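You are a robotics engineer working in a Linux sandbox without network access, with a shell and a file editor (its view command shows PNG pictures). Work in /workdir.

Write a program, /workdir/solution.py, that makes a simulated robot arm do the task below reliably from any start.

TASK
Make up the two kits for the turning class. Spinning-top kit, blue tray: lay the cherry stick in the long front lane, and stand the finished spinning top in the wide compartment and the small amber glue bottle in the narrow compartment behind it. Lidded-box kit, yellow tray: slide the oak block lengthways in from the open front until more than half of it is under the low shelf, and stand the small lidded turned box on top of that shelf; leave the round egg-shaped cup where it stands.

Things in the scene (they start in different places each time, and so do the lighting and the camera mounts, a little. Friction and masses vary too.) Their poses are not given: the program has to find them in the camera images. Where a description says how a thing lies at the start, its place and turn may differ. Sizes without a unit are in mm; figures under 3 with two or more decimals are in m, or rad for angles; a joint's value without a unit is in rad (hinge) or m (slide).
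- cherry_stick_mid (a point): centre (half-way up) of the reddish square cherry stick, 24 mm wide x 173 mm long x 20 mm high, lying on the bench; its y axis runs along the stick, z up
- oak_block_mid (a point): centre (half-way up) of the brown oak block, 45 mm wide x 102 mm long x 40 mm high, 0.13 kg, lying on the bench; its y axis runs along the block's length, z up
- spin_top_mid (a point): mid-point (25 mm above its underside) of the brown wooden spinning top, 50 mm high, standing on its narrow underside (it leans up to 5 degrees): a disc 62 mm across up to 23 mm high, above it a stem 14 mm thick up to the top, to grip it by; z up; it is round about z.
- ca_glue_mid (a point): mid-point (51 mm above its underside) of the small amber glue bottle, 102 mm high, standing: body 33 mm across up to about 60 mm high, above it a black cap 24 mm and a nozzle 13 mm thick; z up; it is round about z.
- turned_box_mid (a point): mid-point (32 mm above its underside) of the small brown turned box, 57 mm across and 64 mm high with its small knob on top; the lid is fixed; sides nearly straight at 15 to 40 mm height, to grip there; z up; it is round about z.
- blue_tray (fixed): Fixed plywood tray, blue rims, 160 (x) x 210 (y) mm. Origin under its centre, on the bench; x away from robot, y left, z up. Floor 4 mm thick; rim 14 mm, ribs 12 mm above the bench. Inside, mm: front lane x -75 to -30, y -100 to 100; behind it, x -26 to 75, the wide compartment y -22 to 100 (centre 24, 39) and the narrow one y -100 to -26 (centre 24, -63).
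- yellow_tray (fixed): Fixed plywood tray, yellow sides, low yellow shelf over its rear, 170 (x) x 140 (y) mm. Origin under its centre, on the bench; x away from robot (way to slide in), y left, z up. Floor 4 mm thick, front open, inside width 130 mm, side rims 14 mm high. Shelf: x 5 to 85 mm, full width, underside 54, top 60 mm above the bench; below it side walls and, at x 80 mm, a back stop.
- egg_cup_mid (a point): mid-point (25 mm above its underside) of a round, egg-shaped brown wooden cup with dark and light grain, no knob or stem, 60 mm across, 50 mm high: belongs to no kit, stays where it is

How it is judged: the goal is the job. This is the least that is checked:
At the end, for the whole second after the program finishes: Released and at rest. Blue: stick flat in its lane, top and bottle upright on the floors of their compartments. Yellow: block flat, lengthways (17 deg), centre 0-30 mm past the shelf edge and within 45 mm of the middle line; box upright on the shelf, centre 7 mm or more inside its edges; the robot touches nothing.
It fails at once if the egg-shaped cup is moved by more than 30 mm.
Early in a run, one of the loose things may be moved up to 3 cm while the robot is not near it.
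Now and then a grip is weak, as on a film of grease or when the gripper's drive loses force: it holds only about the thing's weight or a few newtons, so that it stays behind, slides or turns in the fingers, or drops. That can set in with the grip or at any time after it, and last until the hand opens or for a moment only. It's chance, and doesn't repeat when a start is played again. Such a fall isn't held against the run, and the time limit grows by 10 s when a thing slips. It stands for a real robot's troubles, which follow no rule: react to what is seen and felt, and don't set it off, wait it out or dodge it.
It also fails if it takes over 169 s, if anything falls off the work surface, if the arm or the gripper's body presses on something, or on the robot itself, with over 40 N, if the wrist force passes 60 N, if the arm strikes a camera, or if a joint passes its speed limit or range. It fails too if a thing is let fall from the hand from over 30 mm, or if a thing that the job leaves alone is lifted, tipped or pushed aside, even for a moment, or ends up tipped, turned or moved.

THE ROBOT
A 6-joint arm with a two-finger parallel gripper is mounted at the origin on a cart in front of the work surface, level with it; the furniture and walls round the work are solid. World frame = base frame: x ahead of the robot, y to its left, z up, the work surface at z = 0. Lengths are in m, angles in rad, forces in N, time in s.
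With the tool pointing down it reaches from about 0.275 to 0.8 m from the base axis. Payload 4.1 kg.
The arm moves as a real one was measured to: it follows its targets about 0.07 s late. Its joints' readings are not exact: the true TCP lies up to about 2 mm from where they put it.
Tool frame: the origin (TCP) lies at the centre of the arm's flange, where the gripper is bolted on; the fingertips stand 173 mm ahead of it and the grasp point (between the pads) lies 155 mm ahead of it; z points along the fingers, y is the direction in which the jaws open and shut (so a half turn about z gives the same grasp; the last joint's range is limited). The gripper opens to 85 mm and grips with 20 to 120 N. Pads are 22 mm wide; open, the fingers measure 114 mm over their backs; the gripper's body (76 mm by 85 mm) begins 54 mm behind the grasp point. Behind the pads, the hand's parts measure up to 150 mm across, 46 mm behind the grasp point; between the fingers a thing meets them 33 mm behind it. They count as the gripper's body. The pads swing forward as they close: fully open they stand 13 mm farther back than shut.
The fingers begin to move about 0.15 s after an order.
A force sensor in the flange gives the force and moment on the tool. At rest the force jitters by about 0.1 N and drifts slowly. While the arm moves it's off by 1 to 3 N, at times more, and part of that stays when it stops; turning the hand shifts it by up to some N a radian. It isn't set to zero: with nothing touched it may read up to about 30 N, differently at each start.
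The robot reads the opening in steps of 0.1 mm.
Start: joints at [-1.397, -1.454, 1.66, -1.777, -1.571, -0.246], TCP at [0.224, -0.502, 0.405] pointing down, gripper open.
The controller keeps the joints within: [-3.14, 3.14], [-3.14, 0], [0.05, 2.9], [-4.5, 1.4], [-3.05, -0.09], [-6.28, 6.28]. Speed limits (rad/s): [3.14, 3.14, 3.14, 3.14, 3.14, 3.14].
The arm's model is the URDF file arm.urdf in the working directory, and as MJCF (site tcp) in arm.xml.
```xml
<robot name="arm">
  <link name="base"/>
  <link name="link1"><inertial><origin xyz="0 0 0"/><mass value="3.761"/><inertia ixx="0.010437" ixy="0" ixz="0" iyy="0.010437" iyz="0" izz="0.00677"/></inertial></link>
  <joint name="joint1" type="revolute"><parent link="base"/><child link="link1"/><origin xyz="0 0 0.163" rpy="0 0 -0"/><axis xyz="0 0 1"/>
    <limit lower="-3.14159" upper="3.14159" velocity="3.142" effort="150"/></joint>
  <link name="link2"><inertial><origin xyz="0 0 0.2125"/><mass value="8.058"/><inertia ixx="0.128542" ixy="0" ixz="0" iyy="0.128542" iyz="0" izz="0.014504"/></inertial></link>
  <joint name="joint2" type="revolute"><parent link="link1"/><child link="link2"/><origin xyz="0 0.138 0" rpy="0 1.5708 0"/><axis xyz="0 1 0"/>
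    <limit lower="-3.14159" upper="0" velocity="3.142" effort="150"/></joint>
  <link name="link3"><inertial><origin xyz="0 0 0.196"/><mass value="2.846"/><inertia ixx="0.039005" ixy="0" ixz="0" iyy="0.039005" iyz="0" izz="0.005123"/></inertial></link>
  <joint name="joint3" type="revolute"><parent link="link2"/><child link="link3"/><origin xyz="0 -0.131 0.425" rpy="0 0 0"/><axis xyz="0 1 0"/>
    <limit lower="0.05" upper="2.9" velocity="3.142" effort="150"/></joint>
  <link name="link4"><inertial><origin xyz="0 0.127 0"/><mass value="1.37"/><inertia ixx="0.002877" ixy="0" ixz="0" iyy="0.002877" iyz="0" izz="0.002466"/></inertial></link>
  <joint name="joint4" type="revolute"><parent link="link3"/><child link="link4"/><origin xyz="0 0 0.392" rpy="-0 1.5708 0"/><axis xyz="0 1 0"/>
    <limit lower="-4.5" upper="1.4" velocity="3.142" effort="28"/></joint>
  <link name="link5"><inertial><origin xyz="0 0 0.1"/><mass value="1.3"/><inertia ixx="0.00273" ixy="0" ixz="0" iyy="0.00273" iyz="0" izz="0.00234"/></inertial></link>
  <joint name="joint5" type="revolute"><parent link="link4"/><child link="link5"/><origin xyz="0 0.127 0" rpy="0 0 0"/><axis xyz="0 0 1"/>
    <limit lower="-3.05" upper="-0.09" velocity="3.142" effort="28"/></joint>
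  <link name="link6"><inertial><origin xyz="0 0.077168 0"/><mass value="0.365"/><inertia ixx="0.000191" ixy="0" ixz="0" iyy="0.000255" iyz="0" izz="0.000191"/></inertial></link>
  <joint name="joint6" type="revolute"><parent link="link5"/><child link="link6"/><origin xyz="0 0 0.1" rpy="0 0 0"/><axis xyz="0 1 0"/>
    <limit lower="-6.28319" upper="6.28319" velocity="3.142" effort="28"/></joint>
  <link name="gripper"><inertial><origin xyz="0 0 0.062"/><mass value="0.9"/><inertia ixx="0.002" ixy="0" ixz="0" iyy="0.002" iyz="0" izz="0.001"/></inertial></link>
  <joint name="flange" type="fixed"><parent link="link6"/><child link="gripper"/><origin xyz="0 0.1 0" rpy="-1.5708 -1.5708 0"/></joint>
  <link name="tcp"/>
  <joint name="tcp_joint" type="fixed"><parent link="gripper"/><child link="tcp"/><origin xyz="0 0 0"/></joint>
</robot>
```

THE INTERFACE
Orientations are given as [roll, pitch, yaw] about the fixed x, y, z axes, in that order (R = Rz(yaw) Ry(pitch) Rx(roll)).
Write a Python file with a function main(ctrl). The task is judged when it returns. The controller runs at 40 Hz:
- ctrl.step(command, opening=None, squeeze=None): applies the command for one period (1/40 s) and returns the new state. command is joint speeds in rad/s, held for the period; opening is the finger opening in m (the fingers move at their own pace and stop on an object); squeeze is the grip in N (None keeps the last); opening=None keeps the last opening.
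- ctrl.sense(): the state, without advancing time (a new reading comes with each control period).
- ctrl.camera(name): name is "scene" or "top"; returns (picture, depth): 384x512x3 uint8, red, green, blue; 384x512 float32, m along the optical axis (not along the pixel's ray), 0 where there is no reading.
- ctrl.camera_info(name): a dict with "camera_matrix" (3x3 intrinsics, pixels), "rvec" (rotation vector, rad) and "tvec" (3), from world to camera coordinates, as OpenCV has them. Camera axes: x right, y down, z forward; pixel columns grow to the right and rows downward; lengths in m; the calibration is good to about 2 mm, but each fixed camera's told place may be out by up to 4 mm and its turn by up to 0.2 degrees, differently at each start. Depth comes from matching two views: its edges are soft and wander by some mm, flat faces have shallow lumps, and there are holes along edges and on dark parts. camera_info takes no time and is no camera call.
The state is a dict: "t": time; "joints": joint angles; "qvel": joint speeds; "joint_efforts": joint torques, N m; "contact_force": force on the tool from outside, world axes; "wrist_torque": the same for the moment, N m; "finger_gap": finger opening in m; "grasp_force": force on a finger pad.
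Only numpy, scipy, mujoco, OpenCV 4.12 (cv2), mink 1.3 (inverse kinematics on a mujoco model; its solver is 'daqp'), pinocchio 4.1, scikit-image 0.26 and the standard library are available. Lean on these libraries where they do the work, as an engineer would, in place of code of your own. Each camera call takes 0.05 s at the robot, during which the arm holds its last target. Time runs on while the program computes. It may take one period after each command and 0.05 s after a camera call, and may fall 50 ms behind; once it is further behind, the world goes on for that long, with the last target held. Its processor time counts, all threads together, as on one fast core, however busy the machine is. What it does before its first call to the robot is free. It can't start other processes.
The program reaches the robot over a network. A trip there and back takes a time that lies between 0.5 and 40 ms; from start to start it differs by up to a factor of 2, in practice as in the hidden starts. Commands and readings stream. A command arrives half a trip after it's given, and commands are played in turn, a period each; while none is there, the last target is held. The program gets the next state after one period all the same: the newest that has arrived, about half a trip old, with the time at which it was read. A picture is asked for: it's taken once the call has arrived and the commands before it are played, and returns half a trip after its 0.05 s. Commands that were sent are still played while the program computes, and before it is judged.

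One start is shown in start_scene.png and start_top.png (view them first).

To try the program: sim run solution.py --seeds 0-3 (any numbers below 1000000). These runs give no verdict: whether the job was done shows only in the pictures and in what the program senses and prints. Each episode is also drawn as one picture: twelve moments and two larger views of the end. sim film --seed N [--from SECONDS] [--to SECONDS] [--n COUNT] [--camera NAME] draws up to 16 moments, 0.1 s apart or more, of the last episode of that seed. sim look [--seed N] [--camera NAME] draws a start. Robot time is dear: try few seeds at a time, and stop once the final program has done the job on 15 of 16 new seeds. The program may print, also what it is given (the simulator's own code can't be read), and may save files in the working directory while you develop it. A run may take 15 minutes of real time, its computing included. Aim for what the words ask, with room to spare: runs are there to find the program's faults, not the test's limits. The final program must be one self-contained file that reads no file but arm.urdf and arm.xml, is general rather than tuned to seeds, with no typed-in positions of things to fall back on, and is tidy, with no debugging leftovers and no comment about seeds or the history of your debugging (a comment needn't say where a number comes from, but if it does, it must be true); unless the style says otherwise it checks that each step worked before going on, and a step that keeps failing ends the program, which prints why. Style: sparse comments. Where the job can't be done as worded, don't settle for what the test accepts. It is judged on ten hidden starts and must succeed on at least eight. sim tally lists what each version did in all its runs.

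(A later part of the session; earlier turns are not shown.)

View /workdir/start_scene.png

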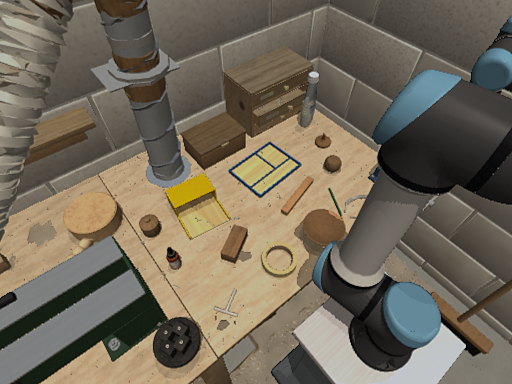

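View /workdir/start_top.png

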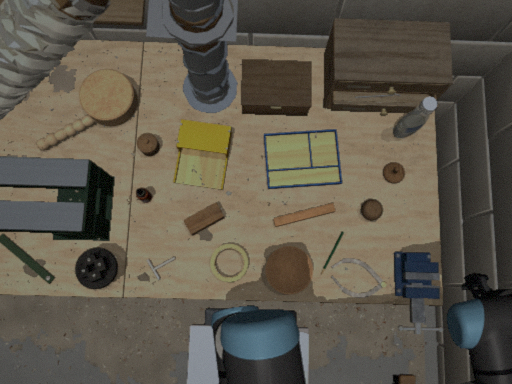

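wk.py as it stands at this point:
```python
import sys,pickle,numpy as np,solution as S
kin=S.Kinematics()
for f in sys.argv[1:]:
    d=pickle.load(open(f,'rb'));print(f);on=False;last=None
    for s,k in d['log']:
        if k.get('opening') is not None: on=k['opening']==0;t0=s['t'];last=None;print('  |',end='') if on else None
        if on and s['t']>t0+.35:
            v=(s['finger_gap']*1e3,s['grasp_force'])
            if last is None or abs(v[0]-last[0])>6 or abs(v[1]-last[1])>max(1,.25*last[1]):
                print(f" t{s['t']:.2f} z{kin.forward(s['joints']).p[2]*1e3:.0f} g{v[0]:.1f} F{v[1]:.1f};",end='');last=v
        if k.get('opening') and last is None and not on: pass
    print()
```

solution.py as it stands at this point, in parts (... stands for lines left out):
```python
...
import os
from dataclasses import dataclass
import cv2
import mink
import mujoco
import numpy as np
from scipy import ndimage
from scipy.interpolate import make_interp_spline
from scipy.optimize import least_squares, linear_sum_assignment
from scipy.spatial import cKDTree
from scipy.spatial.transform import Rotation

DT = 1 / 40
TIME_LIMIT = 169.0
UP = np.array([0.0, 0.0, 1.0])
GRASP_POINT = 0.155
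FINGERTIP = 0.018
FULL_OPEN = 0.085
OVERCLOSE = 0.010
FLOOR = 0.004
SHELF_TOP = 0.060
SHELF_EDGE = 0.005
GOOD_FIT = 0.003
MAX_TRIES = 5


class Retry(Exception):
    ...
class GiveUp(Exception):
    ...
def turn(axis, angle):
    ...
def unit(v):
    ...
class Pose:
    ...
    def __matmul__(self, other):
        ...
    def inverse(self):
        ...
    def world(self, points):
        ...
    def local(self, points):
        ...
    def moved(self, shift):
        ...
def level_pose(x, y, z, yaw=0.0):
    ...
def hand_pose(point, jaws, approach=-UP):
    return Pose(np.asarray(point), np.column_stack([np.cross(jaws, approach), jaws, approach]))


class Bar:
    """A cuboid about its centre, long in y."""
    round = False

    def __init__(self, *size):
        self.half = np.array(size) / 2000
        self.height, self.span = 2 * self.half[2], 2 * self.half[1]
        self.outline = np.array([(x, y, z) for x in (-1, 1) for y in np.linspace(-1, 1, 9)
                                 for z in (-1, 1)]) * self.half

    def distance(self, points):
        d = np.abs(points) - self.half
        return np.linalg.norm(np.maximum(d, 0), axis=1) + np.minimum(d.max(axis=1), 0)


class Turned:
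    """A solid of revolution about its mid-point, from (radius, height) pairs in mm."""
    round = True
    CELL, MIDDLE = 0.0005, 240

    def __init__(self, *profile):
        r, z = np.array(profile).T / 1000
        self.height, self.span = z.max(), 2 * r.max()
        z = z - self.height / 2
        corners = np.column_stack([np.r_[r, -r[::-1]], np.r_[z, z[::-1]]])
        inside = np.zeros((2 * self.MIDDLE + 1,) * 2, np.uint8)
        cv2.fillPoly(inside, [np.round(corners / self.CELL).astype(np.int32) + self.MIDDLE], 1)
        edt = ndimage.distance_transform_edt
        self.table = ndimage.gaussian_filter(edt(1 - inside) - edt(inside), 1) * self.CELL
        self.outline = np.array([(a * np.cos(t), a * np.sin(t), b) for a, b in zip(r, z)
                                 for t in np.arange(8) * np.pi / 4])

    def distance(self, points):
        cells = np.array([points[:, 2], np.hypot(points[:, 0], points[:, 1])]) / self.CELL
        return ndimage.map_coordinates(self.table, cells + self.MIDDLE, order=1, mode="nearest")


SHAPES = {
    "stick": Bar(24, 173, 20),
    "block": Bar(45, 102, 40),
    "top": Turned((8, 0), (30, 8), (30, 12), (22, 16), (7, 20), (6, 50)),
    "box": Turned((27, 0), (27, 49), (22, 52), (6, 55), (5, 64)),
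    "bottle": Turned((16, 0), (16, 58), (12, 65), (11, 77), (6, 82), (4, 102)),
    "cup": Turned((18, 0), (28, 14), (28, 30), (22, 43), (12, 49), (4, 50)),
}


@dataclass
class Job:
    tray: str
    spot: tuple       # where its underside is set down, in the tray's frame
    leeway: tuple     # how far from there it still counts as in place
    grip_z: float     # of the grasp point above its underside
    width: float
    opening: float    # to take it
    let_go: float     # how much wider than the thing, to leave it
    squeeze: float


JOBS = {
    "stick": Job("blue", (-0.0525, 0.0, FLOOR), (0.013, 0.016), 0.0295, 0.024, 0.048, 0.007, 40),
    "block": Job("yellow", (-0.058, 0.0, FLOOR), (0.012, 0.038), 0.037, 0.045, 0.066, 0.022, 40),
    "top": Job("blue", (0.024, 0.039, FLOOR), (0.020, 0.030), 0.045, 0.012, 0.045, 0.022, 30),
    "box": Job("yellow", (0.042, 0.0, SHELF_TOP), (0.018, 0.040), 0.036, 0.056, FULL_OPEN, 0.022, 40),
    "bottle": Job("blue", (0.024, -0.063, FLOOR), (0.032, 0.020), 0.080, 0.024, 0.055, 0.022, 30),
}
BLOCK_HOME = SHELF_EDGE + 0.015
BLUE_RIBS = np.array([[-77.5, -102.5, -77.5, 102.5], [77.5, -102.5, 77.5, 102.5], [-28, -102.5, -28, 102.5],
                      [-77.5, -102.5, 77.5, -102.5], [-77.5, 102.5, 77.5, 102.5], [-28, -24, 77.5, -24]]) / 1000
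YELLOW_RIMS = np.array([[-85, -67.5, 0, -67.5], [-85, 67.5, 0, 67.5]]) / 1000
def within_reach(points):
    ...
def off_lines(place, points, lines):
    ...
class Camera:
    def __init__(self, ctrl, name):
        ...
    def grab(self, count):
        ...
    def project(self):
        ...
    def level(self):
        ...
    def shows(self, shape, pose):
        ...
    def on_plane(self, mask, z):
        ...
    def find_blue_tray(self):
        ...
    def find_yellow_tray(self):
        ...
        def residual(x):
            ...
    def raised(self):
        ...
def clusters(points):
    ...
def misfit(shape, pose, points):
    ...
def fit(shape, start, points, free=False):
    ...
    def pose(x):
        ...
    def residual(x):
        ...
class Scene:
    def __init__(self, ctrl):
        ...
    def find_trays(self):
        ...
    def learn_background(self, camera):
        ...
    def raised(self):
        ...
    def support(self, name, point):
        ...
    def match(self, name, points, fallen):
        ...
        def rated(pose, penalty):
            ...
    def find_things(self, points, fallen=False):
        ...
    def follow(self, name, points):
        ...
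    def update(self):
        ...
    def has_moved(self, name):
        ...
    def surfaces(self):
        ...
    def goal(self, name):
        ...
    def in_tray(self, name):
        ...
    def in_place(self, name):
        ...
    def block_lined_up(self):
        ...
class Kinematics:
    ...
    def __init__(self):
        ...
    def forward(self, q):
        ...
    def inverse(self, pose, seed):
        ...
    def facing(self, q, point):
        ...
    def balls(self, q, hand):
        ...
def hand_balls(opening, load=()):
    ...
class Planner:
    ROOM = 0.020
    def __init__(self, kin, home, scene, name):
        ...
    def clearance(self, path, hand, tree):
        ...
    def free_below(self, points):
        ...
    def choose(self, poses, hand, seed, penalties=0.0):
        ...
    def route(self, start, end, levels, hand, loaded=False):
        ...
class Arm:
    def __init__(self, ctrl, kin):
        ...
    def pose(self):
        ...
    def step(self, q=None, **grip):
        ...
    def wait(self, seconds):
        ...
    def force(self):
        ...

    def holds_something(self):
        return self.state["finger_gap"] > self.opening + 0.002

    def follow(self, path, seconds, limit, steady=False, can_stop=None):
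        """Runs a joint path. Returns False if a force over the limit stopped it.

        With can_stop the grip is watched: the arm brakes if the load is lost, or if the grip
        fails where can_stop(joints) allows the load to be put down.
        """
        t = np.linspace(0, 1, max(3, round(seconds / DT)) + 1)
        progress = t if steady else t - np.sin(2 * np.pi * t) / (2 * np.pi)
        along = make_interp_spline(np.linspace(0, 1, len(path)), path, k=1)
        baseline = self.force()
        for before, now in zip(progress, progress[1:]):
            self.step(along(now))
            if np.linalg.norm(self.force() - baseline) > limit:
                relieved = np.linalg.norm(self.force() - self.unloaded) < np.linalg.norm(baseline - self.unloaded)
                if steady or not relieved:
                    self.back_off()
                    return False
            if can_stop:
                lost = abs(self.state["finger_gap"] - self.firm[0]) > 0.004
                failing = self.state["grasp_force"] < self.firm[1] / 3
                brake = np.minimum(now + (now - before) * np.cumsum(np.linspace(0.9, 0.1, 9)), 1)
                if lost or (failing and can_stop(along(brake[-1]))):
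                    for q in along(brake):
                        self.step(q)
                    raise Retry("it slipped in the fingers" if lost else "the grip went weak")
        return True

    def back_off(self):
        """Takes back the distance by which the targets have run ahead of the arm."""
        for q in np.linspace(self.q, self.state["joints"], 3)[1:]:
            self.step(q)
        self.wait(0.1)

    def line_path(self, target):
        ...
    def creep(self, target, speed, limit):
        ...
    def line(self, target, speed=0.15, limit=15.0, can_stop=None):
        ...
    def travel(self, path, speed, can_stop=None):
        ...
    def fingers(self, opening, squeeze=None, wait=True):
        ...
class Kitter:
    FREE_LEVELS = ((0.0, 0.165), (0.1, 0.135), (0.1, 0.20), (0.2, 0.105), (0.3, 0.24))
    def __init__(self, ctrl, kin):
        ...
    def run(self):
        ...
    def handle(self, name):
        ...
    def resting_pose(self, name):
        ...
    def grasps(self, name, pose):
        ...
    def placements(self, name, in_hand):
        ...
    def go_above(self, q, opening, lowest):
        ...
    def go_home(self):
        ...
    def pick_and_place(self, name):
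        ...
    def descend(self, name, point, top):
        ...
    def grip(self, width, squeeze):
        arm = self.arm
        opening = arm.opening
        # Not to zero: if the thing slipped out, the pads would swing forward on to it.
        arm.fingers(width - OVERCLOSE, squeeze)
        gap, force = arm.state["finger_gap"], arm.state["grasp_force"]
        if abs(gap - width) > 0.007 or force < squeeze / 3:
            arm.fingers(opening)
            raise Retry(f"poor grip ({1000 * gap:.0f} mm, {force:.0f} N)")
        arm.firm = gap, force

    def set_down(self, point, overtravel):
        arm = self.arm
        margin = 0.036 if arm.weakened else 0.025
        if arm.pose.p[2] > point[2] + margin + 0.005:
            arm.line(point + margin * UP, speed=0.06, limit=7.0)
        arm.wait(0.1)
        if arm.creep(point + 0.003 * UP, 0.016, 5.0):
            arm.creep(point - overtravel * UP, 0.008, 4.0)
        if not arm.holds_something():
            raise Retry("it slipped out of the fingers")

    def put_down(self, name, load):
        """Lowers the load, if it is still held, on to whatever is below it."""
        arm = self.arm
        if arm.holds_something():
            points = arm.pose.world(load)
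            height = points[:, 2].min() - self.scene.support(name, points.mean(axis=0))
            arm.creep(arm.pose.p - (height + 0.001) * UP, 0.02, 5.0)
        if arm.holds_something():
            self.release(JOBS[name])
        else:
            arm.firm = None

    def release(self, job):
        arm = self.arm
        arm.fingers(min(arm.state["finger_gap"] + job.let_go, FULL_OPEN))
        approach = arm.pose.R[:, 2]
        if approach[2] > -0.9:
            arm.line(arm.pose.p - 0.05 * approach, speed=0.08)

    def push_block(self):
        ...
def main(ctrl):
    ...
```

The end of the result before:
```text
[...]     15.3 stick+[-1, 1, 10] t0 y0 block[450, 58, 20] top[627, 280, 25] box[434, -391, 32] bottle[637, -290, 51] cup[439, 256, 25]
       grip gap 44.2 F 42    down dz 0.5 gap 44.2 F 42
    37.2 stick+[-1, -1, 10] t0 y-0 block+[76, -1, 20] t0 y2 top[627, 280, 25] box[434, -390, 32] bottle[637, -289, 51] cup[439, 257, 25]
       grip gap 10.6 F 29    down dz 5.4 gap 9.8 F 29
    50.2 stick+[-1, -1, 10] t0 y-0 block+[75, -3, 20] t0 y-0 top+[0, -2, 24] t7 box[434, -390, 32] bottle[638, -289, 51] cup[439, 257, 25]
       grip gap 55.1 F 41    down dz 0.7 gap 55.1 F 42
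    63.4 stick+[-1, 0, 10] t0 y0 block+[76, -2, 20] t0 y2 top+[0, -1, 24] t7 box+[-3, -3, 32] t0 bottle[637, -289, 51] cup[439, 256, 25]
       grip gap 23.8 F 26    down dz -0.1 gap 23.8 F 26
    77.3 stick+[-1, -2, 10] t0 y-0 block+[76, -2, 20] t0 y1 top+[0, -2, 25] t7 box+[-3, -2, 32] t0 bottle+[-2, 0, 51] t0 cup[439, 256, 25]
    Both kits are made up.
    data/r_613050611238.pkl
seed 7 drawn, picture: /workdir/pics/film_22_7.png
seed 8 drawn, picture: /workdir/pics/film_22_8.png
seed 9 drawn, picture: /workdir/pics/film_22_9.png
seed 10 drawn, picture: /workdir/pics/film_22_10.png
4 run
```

```bash
cd /workdir; sed -i "s/on=k\['opening'\]==0/on=k.get('squeeze') is not None/" wk.py; python3 wk.py data/r_*; sim run dev.py --seeds 11-14
```

```text
data/r_613050611238.pkl
  | t5.31 z30 g22.8 F39.6;  | t20.20 z37 g44.2 F41.9;  | t42.09 z45 g11.8 F9.9; t42.12 z45 g10.6 F29.2;  | t54.36 z36 g55.1 F41.0;  | t67.54 z80 g25.6 F15.2; t67.57 z80 g24.0 F25.3;
data/r_626875072277.pkl
  | t10.49 z30 g22.8 F39.9;  | t23.57 z37 g44.2 F42.1;  | t44.43 z45 g11.1 F32.3;  | t58.58 z36 g55.0 F42.2;  | t74.48 z80 g23.5 F25.0;
data/r_627757900340.pkl
  | t6.26 z30 g22.8 F39.7;  | t19.09 z37 g44.8 F39.0;  | t41.13 z45 g11.0 F32.5;  | t57.56 z36 g55.1 F42.3;  | t70.72 z80 g23.8 F25.4;
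data/r_631917152094.pkl
  | t13.03 z30 g22.8 F40.1;  | t25.88 z37 g44.2 F41.4;  | t44.52 z45 g11.0 F32.0;  | t61.08 z36 g54.9 F41.6;  | t75.88 z80 g24.4 F21.2; t81.68 z84 g23.5 F26.8;
seed 11: ran (87.63 s, 1.79 s of it while the program computed)
  peaks (forces smoothed over 0.04 s; joint_speed as a share of its limit): {'wrist_N': 12.84, 'joint_speed': 0.58}
  printed:
    1.2 stick[430, -162, 10] block[422, 19, 20] top[529, -288, 25] box[455, -352, 32] bottle[611, 317, 51] cup[426, 271, 25]
    3.1 s, stick: it is not where it was expected
    5.5 stick[436, -183, 10] block[421, 19, 20] top[530, -286, 25] box[455, -352, 32] bottle[611, 318, 51] cup[426, 271, 25]
       grip gap 22.8 F 40    down dz 0.3 gap 22.8 F 39
    20.2 stick+[-3, -4, 10] t0 y-1 block[422, 18, 20] top[528, -287, 25] box[455, -352, 32] bottle[611, 318, 51] cup[426, 272, 25]
       grip gap 44.2 F 40    down dz 0.6 gap 44.2 F 41
    41.9 stick+[-3, -4, 10] t0 y-1 block+[75, 1, 20] t0 y2 top[527, -287, 25] box[455, -352, 32] bottle[611, 317, 51] cup[426, 271, 25]
       grip gap 10.6 F 29    down dz 0.2 gap 10.6 F 29
    57.6 stick+[-3, -4, 10] t0 y-0 block+[75, 0, 20] t0 y1 top+[-1, -1, 24] t5 box[455, -352, 32] bottle[611, 318, 51] cup[426, 272, 25]
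       grip gap 54.8 F 42    down dz 0.6 gap 54.8 F 42
    71.1 stick+[-3, -4, 10] t0 y-0 block+[75, 0, 20] t0 y1 top+[-2, -2, 24] t6 box+[-5, -2, 32] t0 bottle[611, 317, 51] cup[426, 271, 25]
       grip gap 22.6 F 28    down dz 1.1 gap 22.6 F 27
    86.3 stick+[-4, -4, 10] t0 y0 block+[75, 1, 20] t0 y2 top+[-1, 1, 25] t5 box+[-4, -3, 32] t0 bottle+[-4, -1, 51] t0 cup[426, 271, 25]
    Both kits are made up.
    data/r_794960695010.pkl
seed 12: ran (82.6 s, 1.83 s of it while the program computed)
  peaks (forces smoothed over 0.04 s; joint_speed as a share of its limit): {'wrist_N': 12.98, 'joint_speed': 0.56}
  printed:
    1.4 stick[439, 35, 10] block[421, -150, 20] top[609, -373, 24] box[585, 347, 32] bottle[476, 308, 51] cup[449, -378, 25]
       grip gap 22.8 F 40    down dz 0.3 gap 22.8 F 39
    15.1 stick+[-4, -1, 10] t0 y-1 block[420, -149, 20] top[608, -372, 24] box[585, 348, 32] bottle[496, 317, 51] cup[450, -377, 25]
       grip gap 44.2 F 42    down dz 0.4 gap 44.2 F 41
    35.3 stick+[-5, 2, 10] t0 y-1 block+[72, -3, 20] t0 y-1 top[608, -373, 24] box[585, 347, 32] bottle[496, 317, 51] cup[450, -378, 25]
       grip gap 10.6 F 29    down dz -0.1 gap 10.6 F 29
    47.9 stick+[-5, 0, 10] t0 y-1 block+[73, -2, 20] t0 y3 top+[-3, -1, 24] t4 box[585, 347, 32] bottle[496, 317, 51] cup[450, -377, 25]
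       grip gap 54.8 F 43    down dz 0.3 gap 54.8 F 42
    64.8 stick+[-5, 1, 10] t0 y-1 block+[72, 2, 20] t0 y3 top+[-2, -1, 24] t4 box+[-7, -4, 32] t0 bottle[496, 317, 51] cup[450, -377, 25]
       grip gap 23.6 F 26    down dz 0.4 gap 23.1 F 26
    81.2 stick+[-5, 0, 10] t0 y-1 block+[72, 0, 20] t0 y3 top+[-4, -2, 23] t4 box+[-8, -6, 32] t0 bottle+[-6, -2, 51] t0 cup[450, -378, 25]
    Both kits are made up.
    data/r_790124296098.pkl
seed 13: ran (85.71 s, 1.54 s of it while the program computed)
  peaks (forces smoothed over 0.04 s; joint_speed as a share of its limit): {'wrist_N': 11.27, 'joint_speed': 0.56}
  printed:
    1.2 stick[442, 92, 10] block[464, -133, 20] top[572, 284, 25] box[538, -330, 32] bottle[397, 300, 51] cup[456, -369, 25]
       grip gap 22.8 F 40    down dz 0.4 gap 22.8 F 39
    16.1 stick+[-4, 1, 10] t0 y-1 block[465, -133, 20] top[573, 284, 25] box[551, -351, 32] bottle[397, 299, 51] cup[457, -370, 25]
       grip gap 44.5 F 39    down dz 0.4 gap 44.5 F 41
    36.1 stick+[-4, 1, 10] t0 y-1 block+[74, -2, 20] t0 y-2 top[572, 283, 25] box[552, -350, 32] bottle[397, 300, 51] cup[456, -369, 25]
       grip gap 10.9 F 29    down dz -0.2 gap 10.8 F 29
    52.4 stick+[-4, 2, 10] t0 y-1 block+[74, -1, 20] t0 y-2 top+[0, 2, 24] t6 box[552, -351, 32] bottle[397, 299, 51] cup[457, -370, 25]
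       grip gap 55.2 F 42    down dz 0.5 gap 55.2 F 42
    67.5 stick+[-5, 2, 10] t0 y-0 block+[73, 0, 20] t0 y-1 top+[0, 0, 24] t7 box+[-4, -5, 32] t0 bottle[397, 299, 51] cup[457, -369, 25]
       grip gap 23.1 F 26    down dz 0.5 gap 23.0 F 26
    84.3 stick+[-4, 0, 10] t0 y-1 block+[74, -2, 20] t0 y-2 top+[0, -1, 24] t7 box+[-4, -4, 32] t0 bottle+[-5, -3, 51] t0 cup[457, -369, 25]
    Both kits are made up.
    data/r_806854410922.pkl
seed 14: ran (81.46 s, 1.6 s of it while the program computed)
  peaks (forces smoothed over 0.04 s; joint_speed as a share of its limit): {'wrist_N': 12.64, 'joint_speed': 0.52}
  printed:
    1.2 stick[476, 98, 10] block[420, -151, 20] top[484, -308, 24] box[621, 343, 32] bottle[460, 301, 51] cup[564, -346, 25]
       grip gap 22.8 F 40    down dz 0.3 gap 22.8 F 39
    14.7 stick+[-1, 0, 10] t0 y-0 block[420, -151, 20] top[485, -309, 23] box[606, 347, 32] bottle[461, 301, 51] cup[563, -346, 25]
       grip gap 44.2 F 41    down dz 0.6 gap 44.2 F 41
    35.4 stick+[-1, 2, 10] t0 y-0 block+[76, 3, 20] t0 y1 top[484, -310, 24] box[606, 347, 32] bottle[460, 301, 51] cup[564, -346, 25]
       grip gap 10.6 F 29    down dz 0.2 gap 10.6 F 29
    48.6 stick+[-1, 2, 10] t0 y-0 block+[76, 3, 20] t0 y1 top+[3, 3, 24] t7 box[606, 347, 32] bottle[460, 301, 51] cup[564, -346, 25]
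       grip gap 55.0 F 42    down dz 1.5 gap 54.8 F 45
    63.5 stick+[-1, 2, 10] t0 y-0 block+[76, 3, 20] t0 y2 top+[2, 2, 24] t6 box+[-4, 1, 32] t0 bottle[460, 301, 51] cup[564, -346, 25]
       grip gap 23.1 F 26    down dz 0.6 gap 23.0 F 26
    80.1 stick+[-1, 0, 10] t0 y-1 block+[76, 3, 20] t0 y1 top+[2, 3, 24] t5 box+[-4, 1, 32] t0 bottle+[-1, 2, 51] t0 cup[564, -345, 25]
    Both kits are made up.
    data/r_792815007159.pkl
seed 11 drawn, picture: /workdir/pics/film_26_11.png
seed 12 drawn, picture: /workdir/pics/film_26_12.png
seed 13 drawn, picture: /workdir/pics/film_26_13.png
seed 14 drawn, picture: /workdir/pics/film_26_14.png
4 run
```

```bash
cd /workdir; python3 - <<'E'
s=open('solution.py').read()
def rep(a,b):
    global s
    assert s.count(a)==1,(s.count(a),a)
    s=s.replace(a,b)
def between(a,b,new):
    global s
    i=s.index(a);j=s.index(b,i);s=s[:i]+new+s[j:]
rep("OVERCLOSE = 0.010\n","")
rep('''        # Not to zero: if the thing slipped out, the pads would swing forward on to it.
        arm.fingers(width - OVERCLOSE, squeeze)
''','''        arm.fingers(0.0, squeeze)
''')
rep("0.007, 40","0.007, 30");rep("0.066, 0.022, 40","0.066, 0.022, 30");rep("FULL_OPEN, 0.022, 40","FULL_OPEN, 0.022, 25")
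rep("0.045, 0.022, 30","0.045, 0.022, 25");rep("0.055, 0.022, 30","0.055, 0.022, 25")
rep('''        With can_stop the grip is watched: the arm brakes if the load is lost, or if the grip
        fails where can_stop(joints) allows the load to be put down.
''','''        The arm brakes and raises Retry if its load slips, or if the grip fades at a place
        where can_stop(joints) allows the load to be put down.
''')
between("            if can_stop:\n","    def back_off",'''            if self.firm:
                brake = along(np.minimum(now + (now - before) * np.cumsum(np.linspace(0.9, 0.1, 9)), 1))
                if abs(self.state["finger_gap"] - self.firm[0]) > 0.003:
                    self.escape(brake)
                    raise Retry("it slipped in the fingers")
                if can_stop and self.state["grasp_force"] < self.firm[1] / 3 and can_stop(brake[-1]):
                    for q in brake:
                        self.step(q)
                    raise Retry("the grip went weak")
        return True

    def escape(self, brake):
        """After a slip: checks the fingers and rises, or the closing pads would swing on to the thing."""
        self.firm, self.opening = None, max(self.state["finger_gap"] - 0.012, 0.0)
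        rise = self.line_path(self.pose.p + 0.018 * UP)[-1] - self.q
        for q, share in zip(brake, np.sin(np.linspace(0.15, np.pi / 2, len(brake)))):
            self.step(q + share * rise, opening=self.opening)
        self.wait(0.5)

''')
between("    def put_down(","    def release(",'''    def put_down(self, name, load):
        """Lowers the load, if it is still held, on to whatever is below it."""
        arm = self.arm
        while arm.holds_something():
            points = arm.pose.world(load)
            height = points[:, 2].min() - self.scene.support(name, points.mean(axis=0))
            with contextlib.suppress(Retry):
                arm.creep(arm.pose.p - (height + 0.001) * UP, 0.02, 5.0)
                self.release(JOBS[name])
            arm.firm = None

''')
rep('''        while arm.holds_something():
            points''','''        for _ in range(2):
            if not arm.holds_something():
                break
            points''')
rep('''                self.release(JOBS[name])
            arm.firm = None
''','''                self.release(JOBS[name])
        arm.firm = None
''')
rep('''        if not arm.holds_something():
            raise Retry("it slipped out of the fingers")
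''','')
rep("import os\n","import contextlib\nimport os\n")
open('solution.py','w').write(s)
E
rm data/r_*; python3 mkdev.py; sim run dev.py --seeds 15-18;  python3 wk.py data/r_*
```

```text
seed 15: ran (84.94 s, 1.47 s of it while the program computed)
  peaks (forces smoothed over 0.04 s; joint_speed as a share of its limit): {'wrist_N': 12.06, 'joint_speed': 0.6}
  printed:
    1.2 stick[438, -117, 10] block[481, 121, 20] top[599, -395, 24] box[437, -385, 32] bottle[391, 268, 51] cup[579, 305, 25]
       grip gap 23.0 F 30    down dz 0.3 gap 23.0 F 30
    15.2 stick+[-3, -2, 10] t0 y1 block[480, 121, 20] top[580, -420, 25] box[436, -385, 32] bottle[391, 268, 51] cup[579, 305, 25]
       grip gap 44.4 F 32    down dz 0.5 gap 44.4 F 32
    37.3 stick+[-3, -2, 10] t0 y1 block+[75, -2, 20] t0 y-2 top[587, -418, 24] box[436, -386, 32] bottle[391, 268, 51] cup[579, 305, 25]
       grip gap 11.2 F 24    down dz 0.0 gap 11.2 F 24
    54.0 stick+[-3, -2, 10] t0 y0 block+[75, -3, 20] t0 y-4 top+[-3, -1, 24] t6 box[436, -386, 32] bottle[391, 268, 51] cup[579, 304, 25]
       grip gap 55.6 F 27    down dz 0.5 gap 55.6 F 27
    67.4 stick+[-3, -1, 10] t0 y-0 block+[75, -2, 20] t0 y-2 top+[-3, -2, 24] t6 box+[-4, -3, 32] t0 bottle[391, 268, 51] cup[578, 304, 25]
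       grip gap 24.1 F 21    down dz 0.2 gap 24.0 F 22
    83.6 stick+[-3, -2, 10] t0 y0 block+[75, -2, 20] t0 y-3 top+[-3, -2, 24] t6 box+[-5, -3, 32] t0 bottle+[-2, -1, 51] t0 cup[579, 305, 25]
    Both kits are made up.
    data/r_51970147018.pkl
seed 16: ran (82.83 s, 1.91 s of it while the program computed)
  peaks (forces smoothed over 0.04 s; joint_speed as a share of its limit): {'wrist_N': 13.15, 'joint_speed': 0.55}
  printed:
    1.4 stick[428, 58, 10] block[428, -157, 20] top[610, -327, 25] box[419, 325, 32] bottle[588, 289, 51] cup[471, -323, 25]
       grip gap 23.0 F 31    down dz 3.2 gap 22.8 F 34
    15.5 stick+[-2, 0, 10] t0 y-1 block[428, -156, 20] top[610, -297, 25] box[420, 325, 32] bottle[588, 289, 51] cup[471, -322, 25]
       grip gap 44.4 F 30    down dz 0.4 gap 44.4 F 31
    35.9 stick+[-2, 0, 10] t0 y-1 block+[74, 0, 20] t0 y2 top[611, -297, 25] box[419, 325, 32] bottle[589, 290, 51] cup[471, -323, 25]
       grip gap 10.9 F 24    down dz -0.2 gap 10.9 F 24
    48.7 stick+[-2, 0, 10] t0 y-1 block+[75, 1, 20] t0 y3 top+[2, 2, 25] t3 box[419, 324, 32] bottle[588, 289, 51] cup[471, -323, 25]
       grip gap 55.6 F 25    down dz 0.6 gap 55.5 F 27
    64.9 stick+[-2, 0, 10] t0 y-1 block+[74, 1, 20] t0 y2 top+[2, 2, 26] t3 box+[-4, 2, 32] t0 bottle[588, 289, 51] cup[470, -323, 25]
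       grip gap 23.4 F 22    down dz 0.4 gap 23.2 F 22
    81.5 stick+[-2, 0, 10] t0 y-1 block+[74, 3, 20] t0 y4 top+[1, -1, 25] t4 box+[-4, 2, 32] t0 bottle+[-4, 1, 51] t0 cup[470, -324, 25]
    Both kits are made up.
    data/r_42661313772.pkl
seed 17: ran (79.32 s, 1.61 s of it while the program computed)
  peaks (forces smoothed over 0.04 s; joint_speed as a share of its limit): {'wrist_N': 12.3, 'joint_speed': 0.53}
  printed:
    1.3 stick[439, 70, 10] block-[-92, 5, 16] t0 y-71 top[632, 318, 24] box[442, 248, 32] bottle[619, -336, 51] cup[451, -383, 25]
       grip gap 23.0 F 31    down dz 0.3 gap 23.0 F 30
    15.2 stick+[-2, 0, 10] t0 y-0 block-[-91, 5, 16] t0 y-77 top[631, 319, 25] box[441, 248, 32] bottle[634, -321, 51] cup[451, -383, 25]
       grip gap 44.5 F 31    down dz 0.4 gap 44.5 F 31
    34.2 stick+[-2, 3, 10] t0 y0 block+[77, 0, 20] t0 y2 top[632, 318, 24] box[442, 248, 32] bottle[634, -322, 51] cup[451, -383, 25]
       grip gap 10.9 F 24    down dz -0.2 gap 10.9 F 25
    48.0 stick+[-2, 3, 10] t0 y-0 block+[77, 0, 20] t0 y2 top+[-1, 1, 25] t6 box[442, 248, 32] bottle[634, -322, 51] cup[451, -384, 25]
       grip gap 55.1 F 25    down dz 0.5 gap 55.0 F 27
    63.1 stick+[-2, 1, 10] t0 y0 block+[77, -1, 20] t0 y2 top+[-2, -2, 25] t7 box+[-1, 0, 32] t0 bottle[634, -322, 51] cup[452, -384, 25]
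       grip gap 24.0 F 21    down dz -0.2 gap 24.0 F 22
    78.0 stick+[-2, 2, 10] t0 y0 block+[77, -1, 20] t0 y1 top+[-1, -2, 24] t9 box+[-2, 0, 32] t0 bottle+[0, 0, 51] t0 cup[451, -383, 25]
    Both kits are made up.
    data/r_21722499846.pkl
seed 18: ran (74.28 s, 1.48 s of it while the program computed)
  peaks (forces smoothed over 0.04 s; joint_speed as a share of its limit): {'wrist_N': 13.61, 'joint_speed': 0.51}
  printed:
    1.2 stick-[-81, 35, 6] t0 y-11 block-[-90, -13, 16] t0 y-76 top[488, -341, 24] box[617, 299, 32] bottle[587, -355, 51] cup[433, 283, 25]
       grip gap 23.0 F 30    down dz 0.3 gap 23.0 F 30
    13.2 stick+[-2, -1, 10] t0 y-0 block-[-90, -13, 16] t0 y-76 top[487, -342, 24] box[633, 298, 32] bottle[586, -356, 51] cup[434, 282, 25]
       grip gap 44.5 F 30    down dz 0.4 gap 44.4 F 31
    33.1 stick+[-1, 0, 10] t0 y0 block+[76, 2, 20] t0 y2 top[488, -341, 24] box[634, 298, 32] bottle[586, -355, 51] cup[433, 282, 25]
       grip gap 10.9 F 24    down dz -0.1 gap 10.9 F 24
    46.0 stick+[-1, -1, 10] t0 y-0 block+[76, 1, 20] t0 y1 top+[-2, 0, 24] t5 box[633, 297, 32] bottle[586, -357, 51] cup[433, 282, 25]
       grip gap 55.5 F 27    down dz 0.2 gap 55.5 F 27
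    61.1 stick+[-1, -1, 10] t0 y-0 block+[77, 2, 20] t0 y2 top+[-3, -1, 25] t4 box+[-3, 2, 32] t0 bottle[586, -356, 51] cup[433, 282, 25]
       grip gap 23.9 F 22    down dz -0.1 gap 23.9 F 22
    72.9 stick+[-2, -1, 10] t0 y-0 block+[77, 2, 20] t0 y3 top+[-2, 0, 24] t6 box+[-3, 2, 32] t0 bottle+[0, -1, 51] t0 cup[433, 283, 25]
    Both kits are made up.
    data/r_22059647040.pkl
seed 15 drawn, picture: /workdir/pics/film_30_15.png
seed 16 drawn, picture: /workdir/pics/film_30_16.png
seed 17 drawn, picture: /workdir/pics/film_30_17.png
seed 18 drawn, picture: /workdir/pics/film_30_18.png
4 run
data/r_21722499846.pkl
  | t6.12 z30 g23.0 F30.7;  | t19.20 z37 g44.5 F30.7;  | t39.30 z45 g10.9 F27.8;  | t53.83 z36 g55.1 F25.0;  | t67.33 z80 g24.0 F21.2;
data/r_22059647040.pkl
  | t5.03 z30 g23.0 F30.2;  | t17.76 z37 g44.5 F29.7;  | t36.69 z45 g11.0 F27.7;  | t51.92 z36 g55.5 F26.5;  | t65.13 z80 g23.9 F21.4;
data/r_42661313772.pkl
  | t6.12 z30 g23.0 F30.9; t8.38 z80 g23.6 F10.2; t8.40 z80 g23.8 F6.9; t8.47 z79 g22.8 F34.2;  | t19.47 z37 g44.4 F30.3;  | t39.70 z45 g11.0 F27.4;  | t55.33 z36 g55.6 F24.5;  | t70.06 z81 g24.4 F16.3; t70.08 z81 g23.4 F21.5;
data/r_51970147018.pkl
  | t5.26 z30 g23.0 F30.3;  | t19.93 z37 g44.4 F32.1;  | t41.10 z45 g11.4 F25.6;  | t58.21 z36 g55.6 F26.7;  | t73.23 z80 g24.1 F21.3;
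```

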